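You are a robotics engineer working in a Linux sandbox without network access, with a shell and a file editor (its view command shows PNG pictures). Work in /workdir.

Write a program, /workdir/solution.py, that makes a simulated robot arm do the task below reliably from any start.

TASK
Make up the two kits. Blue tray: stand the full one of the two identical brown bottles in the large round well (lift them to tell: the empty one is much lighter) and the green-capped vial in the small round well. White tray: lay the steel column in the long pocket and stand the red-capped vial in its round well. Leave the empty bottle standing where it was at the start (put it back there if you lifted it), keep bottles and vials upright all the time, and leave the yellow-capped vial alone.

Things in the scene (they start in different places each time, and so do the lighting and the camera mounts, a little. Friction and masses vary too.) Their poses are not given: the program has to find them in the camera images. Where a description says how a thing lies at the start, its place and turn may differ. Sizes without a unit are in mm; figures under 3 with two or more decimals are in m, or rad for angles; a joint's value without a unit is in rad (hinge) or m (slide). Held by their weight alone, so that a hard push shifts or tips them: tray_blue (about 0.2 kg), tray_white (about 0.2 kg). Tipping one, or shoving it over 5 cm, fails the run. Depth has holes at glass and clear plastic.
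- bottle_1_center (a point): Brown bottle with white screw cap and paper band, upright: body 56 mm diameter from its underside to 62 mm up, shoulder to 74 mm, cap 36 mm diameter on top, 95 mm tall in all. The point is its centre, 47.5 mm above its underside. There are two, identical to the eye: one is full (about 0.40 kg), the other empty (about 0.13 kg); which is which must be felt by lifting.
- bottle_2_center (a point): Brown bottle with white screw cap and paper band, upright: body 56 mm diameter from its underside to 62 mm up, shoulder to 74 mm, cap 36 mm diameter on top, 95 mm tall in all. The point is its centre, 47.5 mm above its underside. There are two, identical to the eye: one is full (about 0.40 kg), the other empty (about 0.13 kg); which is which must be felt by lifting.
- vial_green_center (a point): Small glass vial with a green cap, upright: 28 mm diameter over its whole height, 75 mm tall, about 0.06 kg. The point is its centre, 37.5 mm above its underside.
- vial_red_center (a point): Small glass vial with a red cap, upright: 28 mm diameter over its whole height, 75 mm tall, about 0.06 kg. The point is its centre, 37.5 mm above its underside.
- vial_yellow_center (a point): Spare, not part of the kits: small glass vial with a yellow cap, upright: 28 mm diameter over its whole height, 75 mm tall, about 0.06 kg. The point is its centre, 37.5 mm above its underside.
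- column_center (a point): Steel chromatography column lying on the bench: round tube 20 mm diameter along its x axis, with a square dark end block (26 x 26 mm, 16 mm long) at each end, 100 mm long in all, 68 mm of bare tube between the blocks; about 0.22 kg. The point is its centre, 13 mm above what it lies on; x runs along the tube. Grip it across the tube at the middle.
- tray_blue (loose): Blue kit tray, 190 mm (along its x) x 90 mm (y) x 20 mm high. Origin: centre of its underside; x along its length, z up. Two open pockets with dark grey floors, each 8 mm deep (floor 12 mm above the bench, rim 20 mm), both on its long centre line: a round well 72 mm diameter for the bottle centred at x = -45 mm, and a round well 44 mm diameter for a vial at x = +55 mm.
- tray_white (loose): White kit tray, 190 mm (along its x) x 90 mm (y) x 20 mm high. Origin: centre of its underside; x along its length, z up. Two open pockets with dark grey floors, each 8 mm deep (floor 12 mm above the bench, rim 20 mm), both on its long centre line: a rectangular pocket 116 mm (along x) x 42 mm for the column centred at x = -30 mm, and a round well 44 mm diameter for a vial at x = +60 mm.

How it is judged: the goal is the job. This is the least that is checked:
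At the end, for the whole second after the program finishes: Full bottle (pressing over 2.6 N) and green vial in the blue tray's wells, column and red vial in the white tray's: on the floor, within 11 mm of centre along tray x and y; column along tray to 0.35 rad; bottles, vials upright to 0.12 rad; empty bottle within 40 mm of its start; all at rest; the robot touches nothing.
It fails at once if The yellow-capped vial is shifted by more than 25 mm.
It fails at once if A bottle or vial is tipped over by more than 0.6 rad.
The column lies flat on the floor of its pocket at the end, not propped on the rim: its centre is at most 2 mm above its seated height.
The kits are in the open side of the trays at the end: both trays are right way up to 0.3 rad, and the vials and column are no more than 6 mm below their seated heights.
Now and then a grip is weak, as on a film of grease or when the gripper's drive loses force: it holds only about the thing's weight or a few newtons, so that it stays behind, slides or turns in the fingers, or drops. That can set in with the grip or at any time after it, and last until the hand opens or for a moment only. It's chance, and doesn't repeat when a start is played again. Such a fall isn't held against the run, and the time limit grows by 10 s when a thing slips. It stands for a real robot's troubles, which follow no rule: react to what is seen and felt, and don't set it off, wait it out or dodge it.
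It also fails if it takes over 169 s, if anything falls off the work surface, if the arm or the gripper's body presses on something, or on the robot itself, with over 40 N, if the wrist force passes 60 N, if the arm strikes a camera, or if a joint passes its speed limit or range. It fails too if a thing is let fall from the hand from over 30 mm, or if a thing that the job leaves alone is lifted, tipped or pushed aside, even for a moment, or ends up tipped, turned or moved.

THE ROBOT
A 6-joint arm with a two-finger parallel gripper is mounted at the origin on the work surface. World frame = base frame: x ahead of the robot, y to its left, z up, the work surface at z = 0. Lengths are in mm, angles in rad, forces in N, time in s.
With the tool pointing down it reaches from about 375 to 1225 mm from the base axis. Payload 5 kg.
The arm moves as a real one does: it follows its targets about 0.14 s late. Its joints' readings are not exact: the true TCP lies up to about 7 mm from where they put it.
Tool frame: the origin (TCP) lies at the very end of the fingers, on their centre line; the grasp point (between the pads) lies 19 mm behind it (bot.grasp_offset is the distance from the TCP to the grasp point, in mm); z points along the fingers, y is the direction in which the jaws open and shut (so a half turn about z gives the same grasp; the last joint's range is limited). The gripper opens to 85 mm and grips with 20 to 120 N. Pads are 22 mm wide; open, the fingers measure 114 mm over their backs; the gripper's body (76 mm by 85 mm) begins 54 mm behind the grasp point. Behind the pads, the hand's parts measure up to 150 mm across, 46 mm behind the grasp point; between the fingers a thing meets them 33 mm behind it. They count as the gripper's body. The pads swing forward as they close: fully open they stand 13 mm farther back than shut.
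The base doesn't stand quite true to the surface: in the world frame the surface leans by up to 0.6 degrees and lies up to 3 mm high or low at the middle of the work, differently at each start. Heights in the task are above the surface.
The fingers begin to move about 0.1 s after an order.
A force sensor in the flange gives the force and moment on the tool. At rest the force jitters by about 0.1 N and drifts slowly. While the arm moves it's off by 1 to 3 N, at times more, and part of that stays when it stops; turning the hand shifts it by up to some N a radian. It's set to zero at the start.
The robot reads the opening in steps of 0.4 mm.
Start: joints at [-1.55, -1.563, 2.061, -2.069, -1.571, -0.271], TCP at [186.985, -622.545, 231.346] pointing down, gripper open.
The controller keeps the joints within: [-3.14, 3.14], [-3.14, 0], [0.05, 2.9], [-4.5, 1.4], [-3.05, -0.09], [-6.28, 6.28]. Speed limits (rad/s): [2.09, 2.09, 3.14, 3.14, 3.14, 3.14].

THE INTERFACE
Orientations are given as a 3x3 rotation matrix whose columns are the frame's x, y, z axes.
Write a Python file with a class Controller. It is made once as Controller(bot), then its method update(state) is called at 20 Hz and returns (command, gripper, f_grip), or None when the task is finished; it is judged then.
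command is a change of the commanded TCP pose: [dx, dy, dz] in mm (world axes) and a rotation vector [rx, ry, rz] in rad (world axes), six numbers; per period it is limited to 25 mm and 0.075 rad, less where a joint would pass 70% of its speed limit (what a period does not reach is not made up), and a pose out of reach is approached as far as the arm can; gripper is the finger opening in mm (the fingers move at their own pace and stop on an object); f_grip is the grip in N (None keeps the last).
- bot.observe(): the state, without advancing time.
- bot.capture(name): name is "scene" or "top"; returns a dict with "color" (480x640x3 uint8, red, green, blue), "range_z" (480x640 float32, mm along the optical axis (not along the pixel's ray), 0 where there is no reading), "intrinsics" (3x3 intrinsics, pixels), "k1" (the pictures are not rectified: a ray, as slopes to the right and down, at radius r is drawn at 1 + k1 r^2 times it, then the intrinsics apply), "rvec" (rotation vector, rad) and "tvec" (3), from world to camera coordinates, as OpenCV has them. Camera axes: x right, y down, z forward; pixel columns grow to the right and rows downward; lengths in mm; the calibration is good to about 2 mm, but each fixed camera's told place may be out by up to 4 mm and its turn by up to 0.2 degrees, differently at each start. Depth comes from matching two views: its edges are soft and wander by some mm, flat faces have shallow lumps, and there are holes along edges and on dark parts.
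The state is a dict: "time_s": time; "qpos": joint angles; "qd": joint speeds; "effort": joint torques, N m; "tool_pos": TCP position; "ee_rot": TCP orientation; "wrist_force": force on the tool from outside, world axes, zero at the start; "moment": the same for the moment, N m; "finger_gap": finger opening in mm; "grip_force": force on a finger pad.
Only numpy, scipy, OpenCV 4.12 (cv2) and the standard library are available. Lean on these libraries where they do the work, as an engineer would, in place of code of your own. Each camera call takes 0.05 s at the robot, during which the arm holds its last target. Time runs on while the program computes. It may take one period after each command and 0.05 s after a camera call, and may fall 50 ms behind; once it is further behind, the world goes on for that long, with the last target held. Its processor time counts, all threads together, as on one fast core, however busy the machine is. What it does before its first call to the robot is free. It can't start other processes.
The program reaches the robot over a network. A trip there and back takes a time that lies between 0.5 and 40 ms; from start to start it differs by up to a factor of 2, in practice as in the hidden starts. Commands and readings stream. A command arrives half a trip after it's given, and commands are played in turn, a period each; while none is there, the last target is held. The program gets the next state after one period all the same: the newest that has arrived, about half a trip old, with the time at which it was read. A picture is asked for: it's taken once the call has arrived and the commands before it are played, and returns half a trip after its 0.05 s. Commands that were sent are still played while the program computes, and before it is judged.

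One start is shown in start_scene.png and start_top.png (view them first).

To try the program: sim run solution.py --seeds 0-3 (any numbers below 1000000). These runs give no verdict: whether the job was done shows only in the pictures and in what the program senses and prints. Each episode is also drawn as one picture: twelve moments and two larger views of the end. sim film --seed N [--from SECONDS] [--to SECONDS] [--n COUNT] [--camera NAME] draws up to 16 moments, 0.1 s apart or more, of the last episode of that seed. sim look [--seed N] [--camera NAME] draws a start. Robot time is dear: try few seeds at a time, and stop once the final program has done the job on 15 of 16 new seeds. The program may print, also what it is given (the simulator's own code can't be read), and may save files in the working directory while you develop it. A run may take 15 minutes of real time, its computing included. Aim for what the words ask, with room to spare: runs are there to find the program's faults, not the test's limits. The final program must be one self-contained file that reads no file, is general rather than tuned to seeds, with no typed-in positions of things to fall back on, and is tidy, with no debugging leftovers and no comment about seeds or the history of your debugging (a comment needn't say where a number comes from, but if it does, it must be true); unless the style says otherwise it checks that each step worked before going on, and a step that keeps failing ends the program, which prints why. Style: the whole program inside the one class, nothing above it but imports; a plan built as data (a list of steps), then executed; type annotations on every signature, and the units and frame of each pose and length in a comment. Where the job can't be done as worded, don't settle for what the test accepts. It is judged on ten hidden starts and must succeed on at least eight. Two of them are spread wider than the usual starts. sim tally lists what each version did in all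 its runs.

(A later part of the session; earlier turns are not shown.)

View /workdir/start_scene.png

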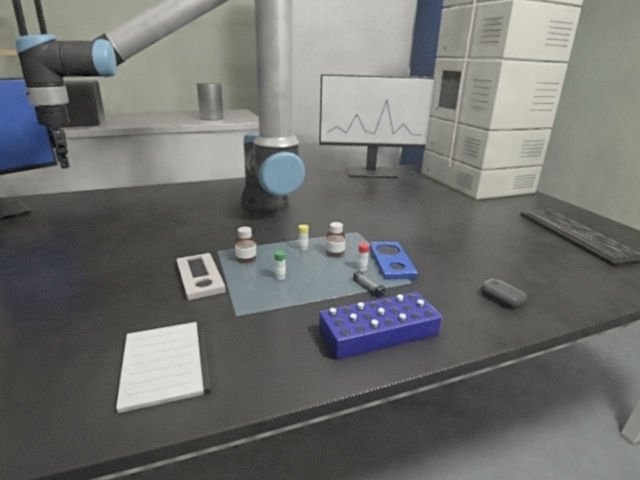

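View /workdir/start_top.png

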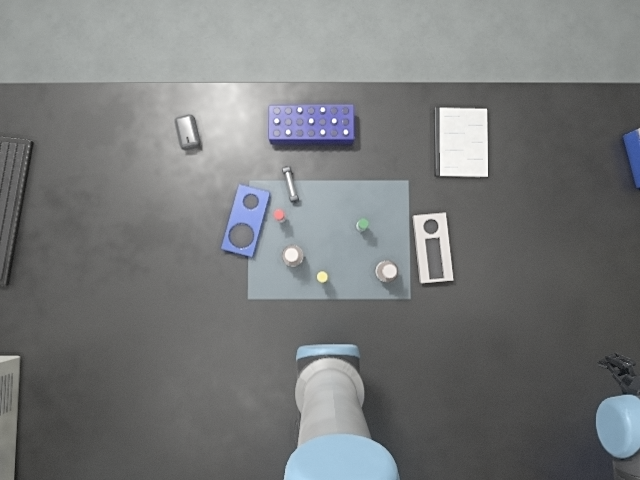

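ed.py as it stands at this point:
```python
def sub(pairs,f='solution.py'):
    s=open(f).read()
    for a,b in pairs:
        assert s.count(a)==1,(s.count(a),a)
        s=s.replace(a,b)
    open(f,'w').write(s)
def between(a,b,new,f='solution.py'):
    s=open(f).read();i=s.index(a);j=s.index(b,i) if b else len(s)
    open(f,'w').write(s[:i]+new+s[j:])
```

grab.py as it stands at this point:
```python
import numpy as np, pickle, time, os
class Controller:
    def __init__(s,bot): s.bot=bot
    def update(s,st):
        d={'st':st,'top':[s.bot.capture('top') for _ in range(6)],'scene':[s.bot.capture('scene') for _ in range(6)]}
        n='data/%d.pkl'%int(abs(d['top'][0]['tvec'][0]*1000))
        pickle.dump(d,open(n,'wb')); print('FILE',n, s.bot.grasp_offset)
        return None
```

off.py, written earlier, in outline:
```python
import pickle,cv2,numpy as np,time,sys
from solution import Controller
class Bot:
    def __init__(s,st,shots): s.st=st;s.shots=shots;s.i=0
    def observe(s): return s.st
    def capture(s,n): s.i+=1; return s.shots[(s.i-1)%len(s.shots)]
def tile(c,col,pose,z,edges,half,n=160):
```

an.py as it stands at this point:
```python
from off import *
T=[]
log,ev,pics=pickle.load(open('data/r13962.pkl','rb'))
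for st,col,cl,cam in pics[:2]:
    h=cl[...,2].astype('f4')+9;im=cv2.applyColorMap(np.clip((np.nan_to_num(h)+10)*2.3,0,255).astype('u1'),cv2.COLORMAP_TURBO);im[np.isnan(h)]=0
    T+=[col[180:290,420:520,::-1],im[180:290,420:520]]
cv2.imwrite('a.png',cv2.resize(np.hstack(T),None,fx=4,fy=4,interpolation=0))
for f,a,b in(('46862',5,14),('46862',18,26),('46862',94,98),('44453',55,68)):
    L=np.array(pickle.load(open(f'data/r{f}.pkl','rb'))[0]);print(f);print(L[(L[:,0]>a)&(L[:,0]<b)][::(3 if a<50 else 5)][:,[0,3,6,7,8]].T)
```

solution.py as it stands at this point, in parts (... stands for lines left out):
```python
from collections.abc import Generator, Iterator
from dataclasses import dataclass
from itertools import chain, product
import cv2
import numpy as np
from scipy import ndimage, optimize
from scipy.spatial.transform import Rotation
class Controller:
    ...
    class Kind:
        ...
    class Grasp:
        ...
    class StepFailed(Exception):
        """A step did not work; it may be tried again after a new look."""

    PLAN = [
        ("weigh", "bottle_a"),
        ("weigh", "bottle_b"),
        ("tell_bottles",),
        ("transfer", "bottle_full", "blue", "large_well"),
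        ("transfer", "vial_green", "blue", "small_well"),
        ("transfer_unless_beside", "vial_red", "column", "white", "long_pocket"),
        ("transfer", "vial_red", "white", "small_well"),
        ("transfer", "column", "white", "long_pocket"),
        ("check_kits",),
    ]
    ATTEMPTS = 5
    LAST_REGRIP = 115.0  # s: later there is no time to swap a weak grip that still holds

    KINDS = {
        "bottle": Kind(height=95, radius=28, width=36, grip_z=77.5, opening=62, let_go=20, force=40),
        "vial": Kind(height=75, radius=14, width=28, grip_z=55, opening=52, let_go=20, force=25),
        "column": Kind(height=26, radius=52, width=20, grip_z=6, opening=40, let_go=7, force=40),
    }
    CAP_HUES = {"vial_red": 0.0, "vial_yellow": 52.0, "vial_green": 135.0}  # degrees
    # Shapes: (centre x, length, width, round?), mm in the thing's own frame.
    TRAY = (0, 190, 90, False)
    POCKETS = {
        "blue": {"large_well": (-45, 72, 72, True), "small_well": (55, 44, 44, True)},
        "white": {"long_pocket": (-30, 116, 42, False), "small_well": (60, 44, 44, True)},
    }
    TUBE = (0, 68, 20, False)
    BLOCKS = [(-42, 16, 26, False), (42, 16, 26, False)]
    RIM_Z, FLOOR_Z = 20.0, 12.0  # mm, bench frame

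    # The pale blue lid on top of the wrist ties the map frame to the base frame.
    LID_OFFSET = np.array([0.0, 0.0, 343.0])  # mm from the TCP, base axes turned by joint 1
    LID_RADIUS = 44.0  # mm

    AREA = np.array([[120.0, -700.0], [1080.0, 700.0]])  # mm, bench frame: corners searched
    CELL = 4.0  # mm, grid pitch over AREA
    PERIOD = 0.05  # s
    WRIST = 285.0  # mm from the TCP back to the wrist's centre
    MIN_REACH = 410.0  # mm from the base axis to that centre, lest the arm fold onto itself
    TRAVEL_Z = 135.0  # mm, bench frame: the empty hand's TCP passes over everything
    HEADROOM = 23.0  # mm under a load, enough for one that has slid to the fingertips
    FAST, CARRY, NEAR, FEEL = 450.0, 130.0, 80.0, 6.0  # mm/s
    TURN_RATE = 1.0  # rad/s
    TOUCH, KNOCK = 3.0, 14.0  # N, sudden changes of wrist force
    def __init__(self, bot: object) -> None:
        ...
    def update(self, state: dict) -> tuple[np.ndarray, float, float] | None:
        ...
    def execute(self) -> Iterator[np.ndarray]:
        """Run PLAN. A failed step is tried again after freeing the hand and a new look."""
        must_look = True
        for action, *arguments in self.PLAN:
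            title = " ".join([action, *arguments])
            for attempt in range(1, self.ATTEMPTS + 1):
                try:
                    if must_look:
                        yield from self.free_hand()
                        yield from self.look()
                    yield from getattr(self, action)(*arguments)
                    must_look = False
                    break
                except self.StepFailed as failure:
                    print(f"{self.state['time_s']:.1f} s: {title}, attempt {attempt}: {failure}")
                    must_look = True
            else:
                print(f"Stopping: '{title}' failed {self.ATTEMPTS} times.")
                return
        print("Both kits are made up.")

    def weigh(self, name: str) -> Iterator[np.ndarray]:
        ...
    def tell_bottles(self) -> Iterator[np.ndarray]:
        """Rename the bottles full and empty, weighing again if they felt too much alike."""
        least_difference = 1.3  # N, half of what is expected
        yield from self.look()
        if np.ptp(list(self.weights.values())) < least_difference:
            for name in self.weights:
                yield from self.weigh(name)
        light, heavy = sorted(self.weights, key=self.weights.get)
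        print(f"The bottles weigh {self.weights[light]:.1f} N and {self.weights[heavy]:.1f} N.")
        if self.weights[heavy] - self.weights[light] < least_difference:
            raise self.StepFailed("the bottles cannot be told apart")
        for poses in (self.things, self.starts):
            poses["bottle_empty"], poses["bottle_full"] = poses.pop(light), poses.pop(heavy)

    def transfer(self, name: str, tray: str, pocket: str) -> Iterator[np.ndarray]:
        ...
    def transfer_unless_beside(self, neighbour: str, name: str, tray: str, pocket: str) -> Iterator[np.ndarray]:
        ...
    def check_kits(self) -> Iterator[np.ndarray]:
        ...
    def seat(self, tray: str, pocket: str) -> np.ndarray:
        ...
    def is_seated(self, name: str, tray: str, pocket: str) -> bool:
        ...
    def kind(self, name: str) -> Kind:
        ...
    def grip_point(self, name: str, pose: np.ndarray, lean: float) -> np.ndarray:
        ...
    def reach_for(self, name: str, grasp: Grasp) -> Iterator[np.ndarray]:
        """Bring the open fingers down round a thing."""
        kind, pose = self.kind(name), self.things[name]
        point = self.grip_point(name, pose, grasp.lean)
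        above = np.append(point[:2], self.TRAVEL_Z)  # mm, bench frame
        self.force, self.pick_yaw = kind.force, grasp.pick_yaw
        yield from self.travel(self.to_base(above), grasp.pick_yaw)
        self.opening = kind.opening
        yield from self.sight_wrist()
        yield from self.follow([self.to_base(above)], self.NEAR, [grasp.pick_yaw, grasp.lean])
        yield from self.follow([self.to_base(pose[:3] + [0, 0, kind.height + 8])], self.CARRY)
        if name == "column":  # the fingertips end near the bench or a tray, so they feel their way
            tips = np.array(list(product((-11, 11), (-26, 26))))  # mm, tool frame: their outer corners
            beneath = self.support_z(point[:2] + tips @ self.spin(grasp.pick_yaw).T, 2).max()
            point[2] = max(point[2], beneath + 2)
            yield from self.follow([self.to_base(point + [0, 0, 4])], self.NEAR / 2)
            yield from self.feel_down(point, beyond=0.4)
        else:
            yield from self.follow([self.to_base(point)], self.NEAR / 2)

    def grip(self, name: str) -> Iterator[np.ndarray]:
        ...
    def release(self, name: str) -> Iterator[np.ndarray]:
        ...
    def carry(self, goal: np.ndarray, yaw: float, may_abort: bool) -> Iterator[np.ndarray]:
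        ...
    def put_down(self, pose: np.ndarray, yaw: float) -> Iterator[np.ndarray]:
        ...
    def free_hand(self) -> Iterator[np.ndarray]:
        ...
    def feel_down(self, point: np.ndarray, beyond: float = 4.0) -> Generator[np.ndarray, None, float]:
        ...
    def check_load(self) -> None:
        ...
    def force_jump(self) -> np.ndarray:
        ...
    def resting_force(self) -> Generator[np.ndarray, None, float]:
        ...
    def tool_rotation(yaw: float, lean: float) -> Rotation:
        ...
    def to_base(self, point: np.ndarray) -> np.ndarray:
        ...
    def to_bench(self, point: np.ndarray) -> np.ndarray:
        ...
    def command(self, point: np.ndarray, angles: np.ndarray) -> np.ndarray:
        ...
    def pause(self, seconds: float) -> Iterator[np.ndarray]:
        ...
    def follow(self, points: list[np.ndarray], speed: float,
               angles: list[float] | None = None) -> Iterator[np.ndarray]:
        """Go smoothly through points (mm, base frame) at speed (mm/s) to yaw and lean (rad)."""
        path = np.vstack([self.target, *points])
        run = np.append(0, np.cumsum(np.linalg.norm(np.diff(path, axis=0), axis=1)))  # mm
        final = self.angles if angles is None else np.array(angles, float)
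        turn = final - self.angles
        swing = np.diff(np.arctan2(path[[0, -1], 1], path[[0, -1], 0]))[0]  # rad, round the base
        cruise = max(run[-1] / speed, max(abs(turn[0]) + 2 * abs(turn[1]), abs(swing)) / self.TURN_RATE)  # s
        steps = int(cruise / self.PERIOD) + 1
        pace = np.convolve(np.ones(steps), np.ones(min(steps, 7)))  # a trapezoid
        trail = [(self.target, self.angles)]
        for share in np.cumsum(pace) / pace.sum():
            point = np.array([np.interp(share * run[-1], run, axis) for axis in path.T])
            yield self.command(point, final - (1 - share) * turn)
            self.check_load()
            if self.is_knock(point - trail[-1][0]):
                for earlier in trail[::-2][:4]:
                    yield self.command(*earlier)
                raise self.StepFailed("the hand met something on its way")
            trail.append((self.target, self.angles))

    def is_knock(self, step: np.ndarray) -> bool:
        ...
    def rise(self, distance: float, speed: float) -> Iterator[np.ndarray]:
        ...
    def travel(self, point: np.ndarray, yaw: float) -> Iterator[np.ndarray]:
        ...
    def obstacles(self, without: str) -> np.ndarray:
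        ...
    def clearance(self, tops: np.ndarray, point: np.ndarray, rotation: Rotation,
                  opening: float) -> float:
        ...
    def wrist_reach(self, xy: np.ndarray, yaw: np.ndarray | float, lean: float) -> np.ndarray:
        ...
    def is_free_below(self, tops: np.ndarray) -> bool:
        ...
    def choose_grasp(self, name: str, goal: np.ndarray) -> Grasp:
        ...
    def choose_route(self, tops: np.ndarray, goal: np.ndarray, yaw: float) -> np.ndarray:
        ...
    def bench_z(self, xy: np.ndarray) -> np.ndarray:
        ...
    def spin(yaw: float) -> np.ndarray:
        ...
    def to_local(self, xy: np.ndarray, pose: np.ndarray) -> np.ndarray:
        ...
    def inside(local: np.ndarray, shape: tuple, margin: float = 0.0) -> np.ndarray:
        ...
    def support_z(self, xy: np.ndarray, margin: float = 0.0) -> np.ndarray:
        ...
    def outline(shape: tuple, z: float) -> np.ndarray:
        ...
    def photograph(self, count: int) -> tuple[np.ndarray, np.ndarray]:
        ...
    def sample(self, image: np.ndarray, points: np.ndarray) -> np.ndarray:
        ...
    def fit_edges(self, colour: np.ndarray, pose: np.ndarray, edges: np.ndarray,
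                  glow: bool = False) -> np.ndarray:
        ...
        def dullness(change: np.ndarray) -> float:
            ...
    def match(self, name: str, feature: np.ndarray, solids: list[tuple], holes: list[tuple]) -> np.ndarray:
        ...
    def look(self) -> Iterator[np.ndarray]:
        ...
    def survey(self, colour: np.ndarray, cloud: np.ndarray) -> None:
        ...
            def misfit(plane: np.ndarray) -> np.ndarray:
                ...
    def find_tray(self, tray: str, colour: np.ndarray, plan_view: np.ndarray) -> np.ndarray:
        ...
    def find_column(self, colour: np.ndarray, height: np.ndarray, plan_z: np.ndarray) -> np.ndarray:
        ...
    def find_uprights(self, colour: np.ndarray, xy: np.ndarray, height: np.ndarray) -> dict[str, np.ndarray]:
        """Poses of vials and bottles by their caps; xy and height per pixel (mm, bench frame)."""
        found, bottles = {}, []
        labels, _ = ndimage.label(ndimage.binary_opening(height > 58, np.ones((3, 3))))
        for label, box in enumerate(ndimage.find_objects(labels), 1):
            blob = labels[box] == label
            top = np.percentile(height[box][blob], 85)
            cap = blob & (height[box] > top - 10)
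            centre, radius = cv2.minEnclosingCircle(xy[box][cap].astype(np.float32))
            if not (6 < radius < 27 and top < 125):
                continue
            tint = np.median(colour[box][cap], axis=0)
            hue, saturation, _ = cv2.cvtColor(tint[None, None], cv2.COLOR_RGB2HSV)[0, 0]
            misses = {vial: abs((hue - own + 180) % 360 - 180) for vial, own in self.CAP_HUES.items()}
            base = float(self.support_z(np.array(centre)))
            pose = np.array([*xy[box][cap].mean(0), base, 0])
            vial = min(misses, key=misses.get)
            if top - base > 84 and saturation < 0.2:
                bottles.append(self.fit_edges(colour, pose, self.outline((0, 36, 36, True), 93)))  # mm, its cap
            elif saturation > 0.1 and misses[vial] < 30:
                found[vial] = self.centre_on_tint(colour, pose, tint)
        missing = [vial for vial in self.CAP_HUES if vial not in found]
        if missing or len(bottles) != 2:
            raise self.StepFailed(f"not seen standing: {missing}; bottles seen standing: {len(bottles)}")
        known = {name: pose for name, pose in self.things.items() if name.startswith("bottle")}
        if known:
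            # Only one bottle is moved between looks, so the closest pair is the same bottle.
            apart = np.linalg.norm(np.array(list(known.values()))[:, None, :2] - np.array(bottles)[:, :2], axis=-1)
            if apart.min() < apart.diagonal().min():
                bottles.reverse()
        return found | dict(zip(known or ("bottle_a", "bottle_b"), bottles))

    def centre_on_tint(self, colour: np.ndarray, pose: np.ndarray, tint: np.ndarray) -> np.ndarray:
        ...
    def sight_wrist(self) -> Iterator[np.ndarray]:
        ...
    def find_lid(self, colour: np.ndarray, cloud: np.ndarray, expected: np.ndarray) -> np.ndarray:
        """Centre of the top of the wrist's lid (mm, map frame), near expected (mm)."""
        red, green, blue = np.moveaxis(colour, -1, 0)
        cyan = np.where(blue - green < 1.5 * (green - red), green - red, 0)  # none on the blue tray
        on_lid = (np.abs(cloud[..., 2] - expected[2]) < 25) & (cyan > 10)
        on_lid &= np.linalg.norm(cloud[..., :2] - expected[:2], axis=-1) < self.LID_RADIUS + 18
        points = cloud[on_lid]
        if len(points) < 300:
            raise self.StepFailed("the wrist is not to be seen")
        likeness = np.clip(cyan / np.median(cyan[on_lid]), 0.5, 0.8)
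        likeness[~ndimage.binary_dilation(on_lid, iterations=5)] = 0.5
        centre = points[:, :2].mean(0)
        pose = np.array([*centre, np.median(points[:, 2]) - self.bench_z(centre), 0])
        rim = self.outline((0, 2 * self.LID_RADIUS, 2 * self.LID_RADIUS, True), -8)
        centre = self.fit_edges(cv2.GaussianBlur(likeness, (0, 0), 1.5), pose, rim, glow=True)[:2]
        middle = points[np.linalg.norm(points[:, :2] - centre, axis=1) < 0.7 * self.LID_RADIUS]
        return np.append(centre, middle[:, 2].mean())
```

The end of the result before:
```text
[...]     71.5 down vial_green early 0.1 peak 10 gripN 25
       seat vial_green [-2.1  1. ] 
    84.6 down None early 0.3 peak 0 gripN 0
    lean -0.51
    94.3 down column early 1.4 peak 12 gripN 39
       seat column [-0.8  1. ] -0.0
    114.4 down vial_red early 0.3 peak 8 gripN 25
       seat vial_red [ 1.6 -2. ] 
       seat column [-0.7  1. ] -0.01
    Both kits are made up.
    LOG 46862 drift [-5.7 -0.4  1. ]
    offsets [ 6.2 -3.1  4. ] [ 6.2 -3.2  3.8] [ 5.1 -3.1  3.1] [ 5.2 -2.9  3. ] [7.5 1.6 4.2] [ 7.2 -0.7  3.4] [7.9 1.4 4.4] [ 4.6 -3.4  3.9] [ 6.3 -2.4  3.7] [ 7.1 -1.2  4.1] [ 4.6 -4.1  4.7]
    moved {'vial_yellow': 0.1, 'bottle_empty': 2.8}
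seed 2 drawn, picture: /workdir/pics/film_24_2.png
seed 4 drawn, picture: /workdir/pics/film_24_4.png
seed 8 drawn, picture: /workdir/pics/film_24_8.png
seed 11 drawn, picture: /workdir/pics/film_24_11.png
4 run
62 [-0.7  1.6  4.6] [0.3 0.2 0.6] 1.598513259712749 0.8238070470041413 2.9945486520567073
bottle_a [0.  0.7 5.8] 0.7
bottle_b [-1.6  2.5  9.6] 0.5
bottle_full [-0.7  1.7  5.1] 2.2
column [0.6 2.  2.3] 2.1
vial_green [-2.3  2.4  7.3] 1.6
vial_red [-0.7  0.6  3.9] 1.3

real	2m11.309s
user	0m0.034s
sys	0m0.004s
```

```bash
cd /workdir; python3 - <<'E'
from ed import *
sub([("[0.0, 0.0, 343.0]","[0.7, -1.6, 343.0]"),
("    LID_RADIUS = 44.0  # mm\n","    LID_RADIUS, LID_SKIRT = 44.0, 12.5  # mm: its outline's radius, and depth below its top\n"),
("True), -8)","True), -self.LID_SKIRT)"),
("""        yield from self.look()
        if np.ptp""","        if np.ptp"),
("trail[::-2][:4]","trail[::-1][:8]"),
("""            yield from self.feel_down(point, beyond=0.4)
""","""            if (yield from self.feel_down(point, beyond=0.4)) > 0.8:  # mm
                yield from self.rise(2, self.NEAR)  # the pads swing forward as they close
"""),("beneath + 2)","beneath + 2.5)"),
("# Only one bottle is moved between looks","# At most one bottle changes place between looks"),
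("[vial for vial in self.CAP_HUES if vial not in found]","[vial for vial in (\"vial_green\", \"vial_red\") if vial not in found]"),
("""        if np.linalg.norm(self.things[name][:2] - self.things[neighbour][:2]) > 110 and \\
                np.linalg.norm(self.seat(tray, pocket)[:2] - self.things[neighbour][:2]) > 110:  # mm
""","""        ends = np.array([self.things[name], self.seat(tray, pocket)])  # poses
        if np.linalg.norm((ends - self.things[neighbour])[:, :2], axis=1).min() > 110:  # mm
"""),
])
E
mkdir -p old; mv data/r*.pkl old/
cat > grab.py <<'E'
import pickle
class Controller:
    def __init__(s,bot): s.bot=bot
    def update(s,st):
        d={'st':st,'top':[s.bot.capture('top') for _ in range(3)]}
        n='data/g%d.pkl'%int(abs(d['top'][0]['tvec'][0]*1000))
        pickle.dump(d,open(n,'wb')); print('FILE',n)
E
sim run grab.py --seeds 20-59 | grep FILE | awk '{print $2}' > glist
cat > off3.py <<'E'
from off import *
R=[]
for i,f in enumerate(open('glist').read().split(),20):
    d=pickle.load(open(f,'rb'));c=Controller(Bot(d['st'],d['top']));out=[]
    try:
        col,cl=c.photograph(3);c.survey(col,cl);R.append(cv2.resize(row(c,col),None,fx=.5,fy=.5,interpolation=3));T0=dict(c.things)
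        for b in('bottle_a','bottle_b'):
            c.things=dict(T0);o=[]
            seq=[(b,'blue','large_well'),('vial_green','blue','small_well'),('column','white','long_pocket'),('vial_red','white','small_well')]
            if min(np.linalg.norm((p-T0['vial_red'])[:2]) for p in(T0['column'],c.seat('white','long_pocket')))<110: seq[2:]=seq[:1:-1]
            for n,t,p in seq:
                s=c.seat(t,p);g=c.choose_grasp(n,s);c.held=n;c.angles=np.array([g.pick_yaw,g.lean]);P=c.grip_point(n,c.things[n],g.lean);c.target=c.to_base(P);tops=c.obstacles(n)
                r=c.choose_route(tops,s,g.place_yaw);room=min(c.clearance(tops,P,c.tool_rotation(g.pick_yaw,g.lean),c.kind(n).opening),c.clearance(tops,c.grip_point(n,s,g.lean),c.tool_rotation(g.place_yaw,g.lean),c.kind(n).opening),99)
                o.append('%2d/%3d%s'%(room,r[:,2].max()-c.kind(n).grip_z,' L%.1f'%g.lean if g.lean else ''));c.things[n]=s
            out.append(' '.join(o))
    except c.StepFailed as e: out.append('FAIL %s'%e)
    print(i,'r%d'%np.hypot(*c.seat('blue','large_well')[:2]),' | '.join(out))
R+=[R[0]*0]*(42-len(R));cv2.imwrite('o.png',np.hstack([np.vstack(R[k:k+14]) for k in(0,14,28)])[...,::-1])
E
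python3 off3.py
```

View /workdir/o.png

```text
20 r577 59/ 43 23/ 43 53/ 43 29/ 43 | 99/ 43 18/ 43 99/ 43 29/ 43
21 r539 78/ 43 25/ 43 22/ 43 31/ 43 | 52/ 49 34/ 43 22/ 43 37/ 43
22 r564 45/ 98 18/ 43 60/ 43 29/ 43 | 31/ 43 36/ 43 83/ 43 29/ 43
23 r546 85/ 43 24/ 43 40/ 43 29/ 43 | 99/ 43 24/ 43 40/ 43 29/ 43
24 r632 40/ 43 23/ 43 38/ 97 29/ 43 | 99/ 43 18/ 43 38/ 43 29/ 43
25 r543 74/ 49 19/ 43 56/ 43 19/ 43 | 99/ 43 36/ 43 56/ 43 19/ 43
26 r560 92/ 43 17/ 43 13/ 98 L-0.3 37/ 43 | 43/ 43 30/ 43 13/ 98 L-0.3 37/ 43
27 r526 45/ 43 18/ 43 52/ 43 29/ 43 | 99/ 43 19/ 49 52/ 43 29/ 43
28 r605 90/ 43 28/ 43 70/ 43 38/ 43 | 99/ 43 39/ 43 70/ 43 38/ 43
29 r505 85/ 43 20/ 43 99/ 43 33/ 43 | 93/ 43 47/ 43 53/ 43 33/ 43
30 r563 97/ 43 20/ 43 99/ 43 39/ 43 | 79/ 43 47/ 43 60/ 98 39/ 43
31 r559 78/ 49 19/ 43 57/ 43 37/ 43 | 55/ 43 54/ 43  9/ 97 L-0.3 37/ 43
32 r530 36/ 43 19/ 43 46/ 43 33/110 | 99/ 98 30/ 43 39/ 43 33/ 43
33 r674 99/ 43 20/ 43 52/ 43 35/ 43 | 99/ 43 51/ 43 32/ 43 35/ 43
34 r503 38/ 43 19/ 43 51/ 43 30/ 43 | 99/ 43 27/ 43 51/ 43 30/ 43
35 r468 58/ 49 18/ 43 19/ 43 24/ 43 | 99/ 43 32/ 43 31/ 43  9/118 L0.5
36 r546 63/ 43 18/ 43 40/ 43 29/ 43 | 99/ 43 34/ 43 40/ 43 29/ 43
37 r466 95/ 43 18/ 43 21/ 43 29/ 43 | 68/ 43 19/ 43 21/ 43 29/ 43
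38 r525 71/ 49 19/ 43 77/ 43 27/ 43 | 99/ 43 37/ 43 77/ 43 27/ 43
39 r525 51/ 43 19/ 43 29/ 43 36/ 43 | 99/ 43 36/ 43 41/ 43 36/ 43
40 r580 FAIL there is no room for the hand
41 r548 FAIL there is no room for the hand
42 r532 39/ 43 18/ 43 73/ 43 37/ 43 | 99/ 43 52/ 43 57/ 43 37/ 43
43 r555 99/ 43 18/ 43 56/ 43 31/ 43 | 83/ 43 49/ 43 56/ 43 31/ 43
44 r582 53/ 43 18/ 43 76/ 43 34/ 43 | 67/ 43 37/ 43 76/ 43 34/ 43
45 r613 99/ 43 18/ 43 49/ 43 29/ 43 | 45/ 49 18/ 43 93/ 43 29/ 43
46 r619 54/ 43 18/ 43 40/ 43 29/ 43 | 74/ 43 30/ 43 25/ 43 29/ 43
47 r589 99/ 98 26/ 43 23/ 43 36/ 43 | 77/ 43 50/ 43 91/ 43 36/ 43
48 r509 99/ 43 18/ 49 26/ 45 36/ 43 | 63/ 43 45/ 43 99/ 43 36/ 43
49 r568 74/ 43 18/ 43 15/ 43 34/ 43 | 48/ 49 35/ 43 84/ 43 34/ 43
50 r610 64/ 43 18/ 43 48/ 43 29/ 43 | 99/ 43 19/ 43 48/ 43 29/ 43
51 r501 39/ 49 22/ 43 99/ 43 27/ 43 | 75/ 49 26/ 43 43/ 98 27/ 43
52 r573 99/ 43 29/ 43  7/ 98 29/ 43 | 53/ 49 18/ 43  8/ 98 29/ 43
Traceback (most recent call last):
  File "/workdir/off3.py", line 17, in <module>
    print(i,'r%d'%np.hypot(*c.seat('blue','large_well')[:2]),' | '.join(out))
                            ~~~~~~^^^^^^^^^^^^^^^^^^^^^
  File "/workdir/solution.py", line 218, in seat
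    x, y, _, yaw = self.trays[tray]
                   ~~~~~~~~~~^^^^^^
KeyError: 'blue'
```

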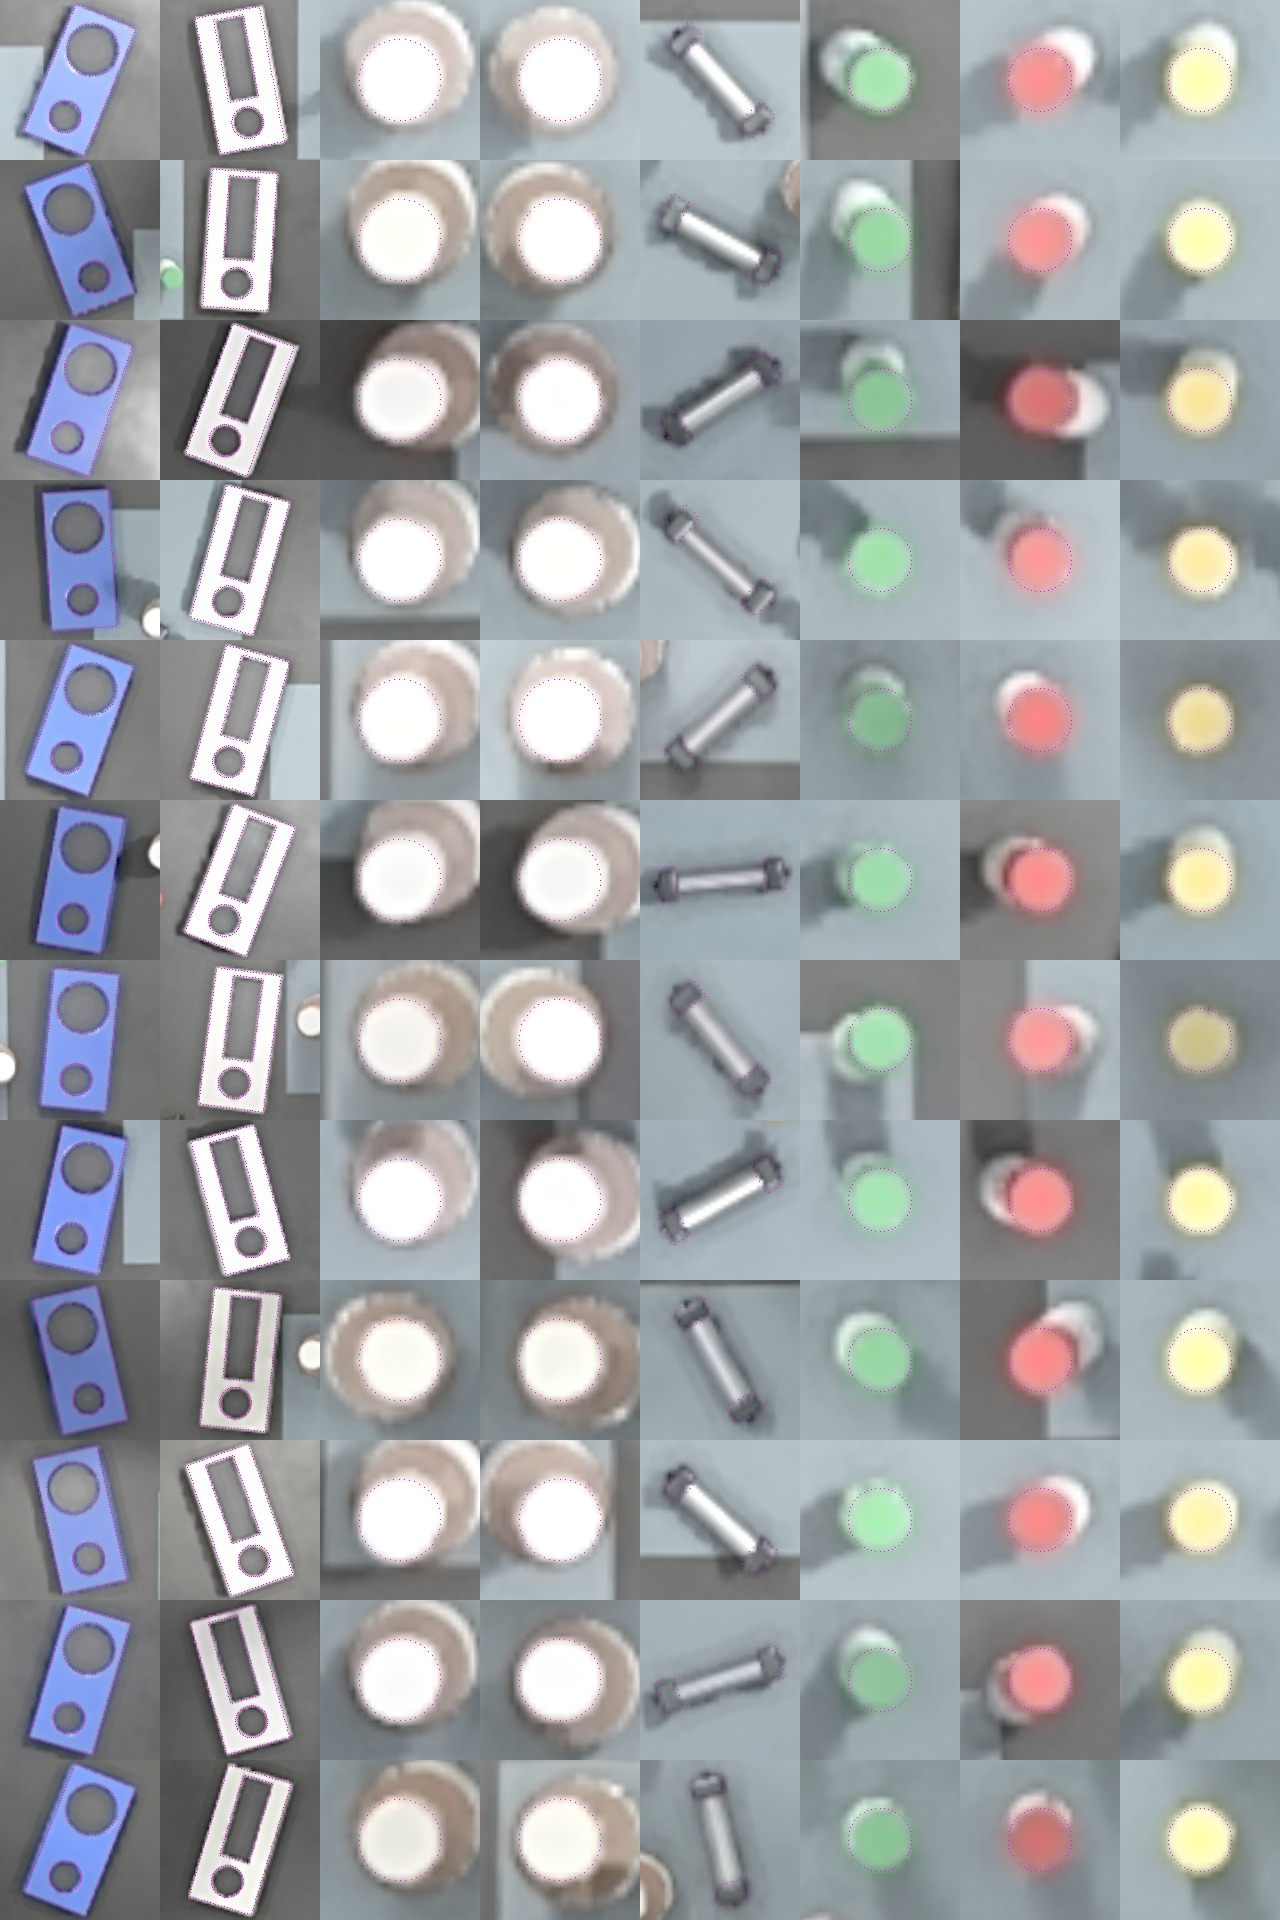

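```bash
cd /workdir; cat > an.py <<'E'
from off import *
F=open('glist').read().split();T=[]
for i in(40,41,53,35):
    d=pickle.load(open(F[i-20],'rb'));c=Controller(Bot(d['st'],d['top']));col,cl=c.photograph(3);T.append(cv2.resize(col[110:350,140:520].astype('u1'),None,fx=2,fy=2))
    try:
        c.survey(col,cl)
        for n,e in(('col',c.things['column']),('seat',c.seat('white','long_pocket'))):print(i,n,e,{k:c.to_local(p[:2],e) for k,p in c.things.items() if 0<np.linalg.norm(p[:2]-e[:2])<150})
    except c.StepFailed as e: print(i,e)
cv2.imwrite('a.png',np.vstack([np.hstack(T[:2]),np.hstack(T[2:])])[...,::-1])
E
python3 an.py
```

View /workdir/a.png

```text
40 col [436.7  31.5   0.   -1.3] {'vial_red': array([-120. ,   63.8]), 'bottle_b': array([ 9.8, 72.4])}
40 seat [434.8 358.9  12.   -0.1] {}
41 col [432.4 101.7   0.   -3.1] {'bottle_b': array([ -2.8, -78.6])}
41 seat [ 477.2 -256.    12.     0.1] {'vial_red': array([ -7.9, 132.9])}
53 the blue tray is not to be seen
35 col [486.5  14.8   0.   -2.1] {'vial_green': array([-100.7,  105.7]), 'vial_yellow': array([-37. ,  96.8]), 'vial_red': array([27.4, 65. ]), 'bottle_a': array([-21.9, -81.5])}
35 seat [479.2 402.6  12.    0.3] {}
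```

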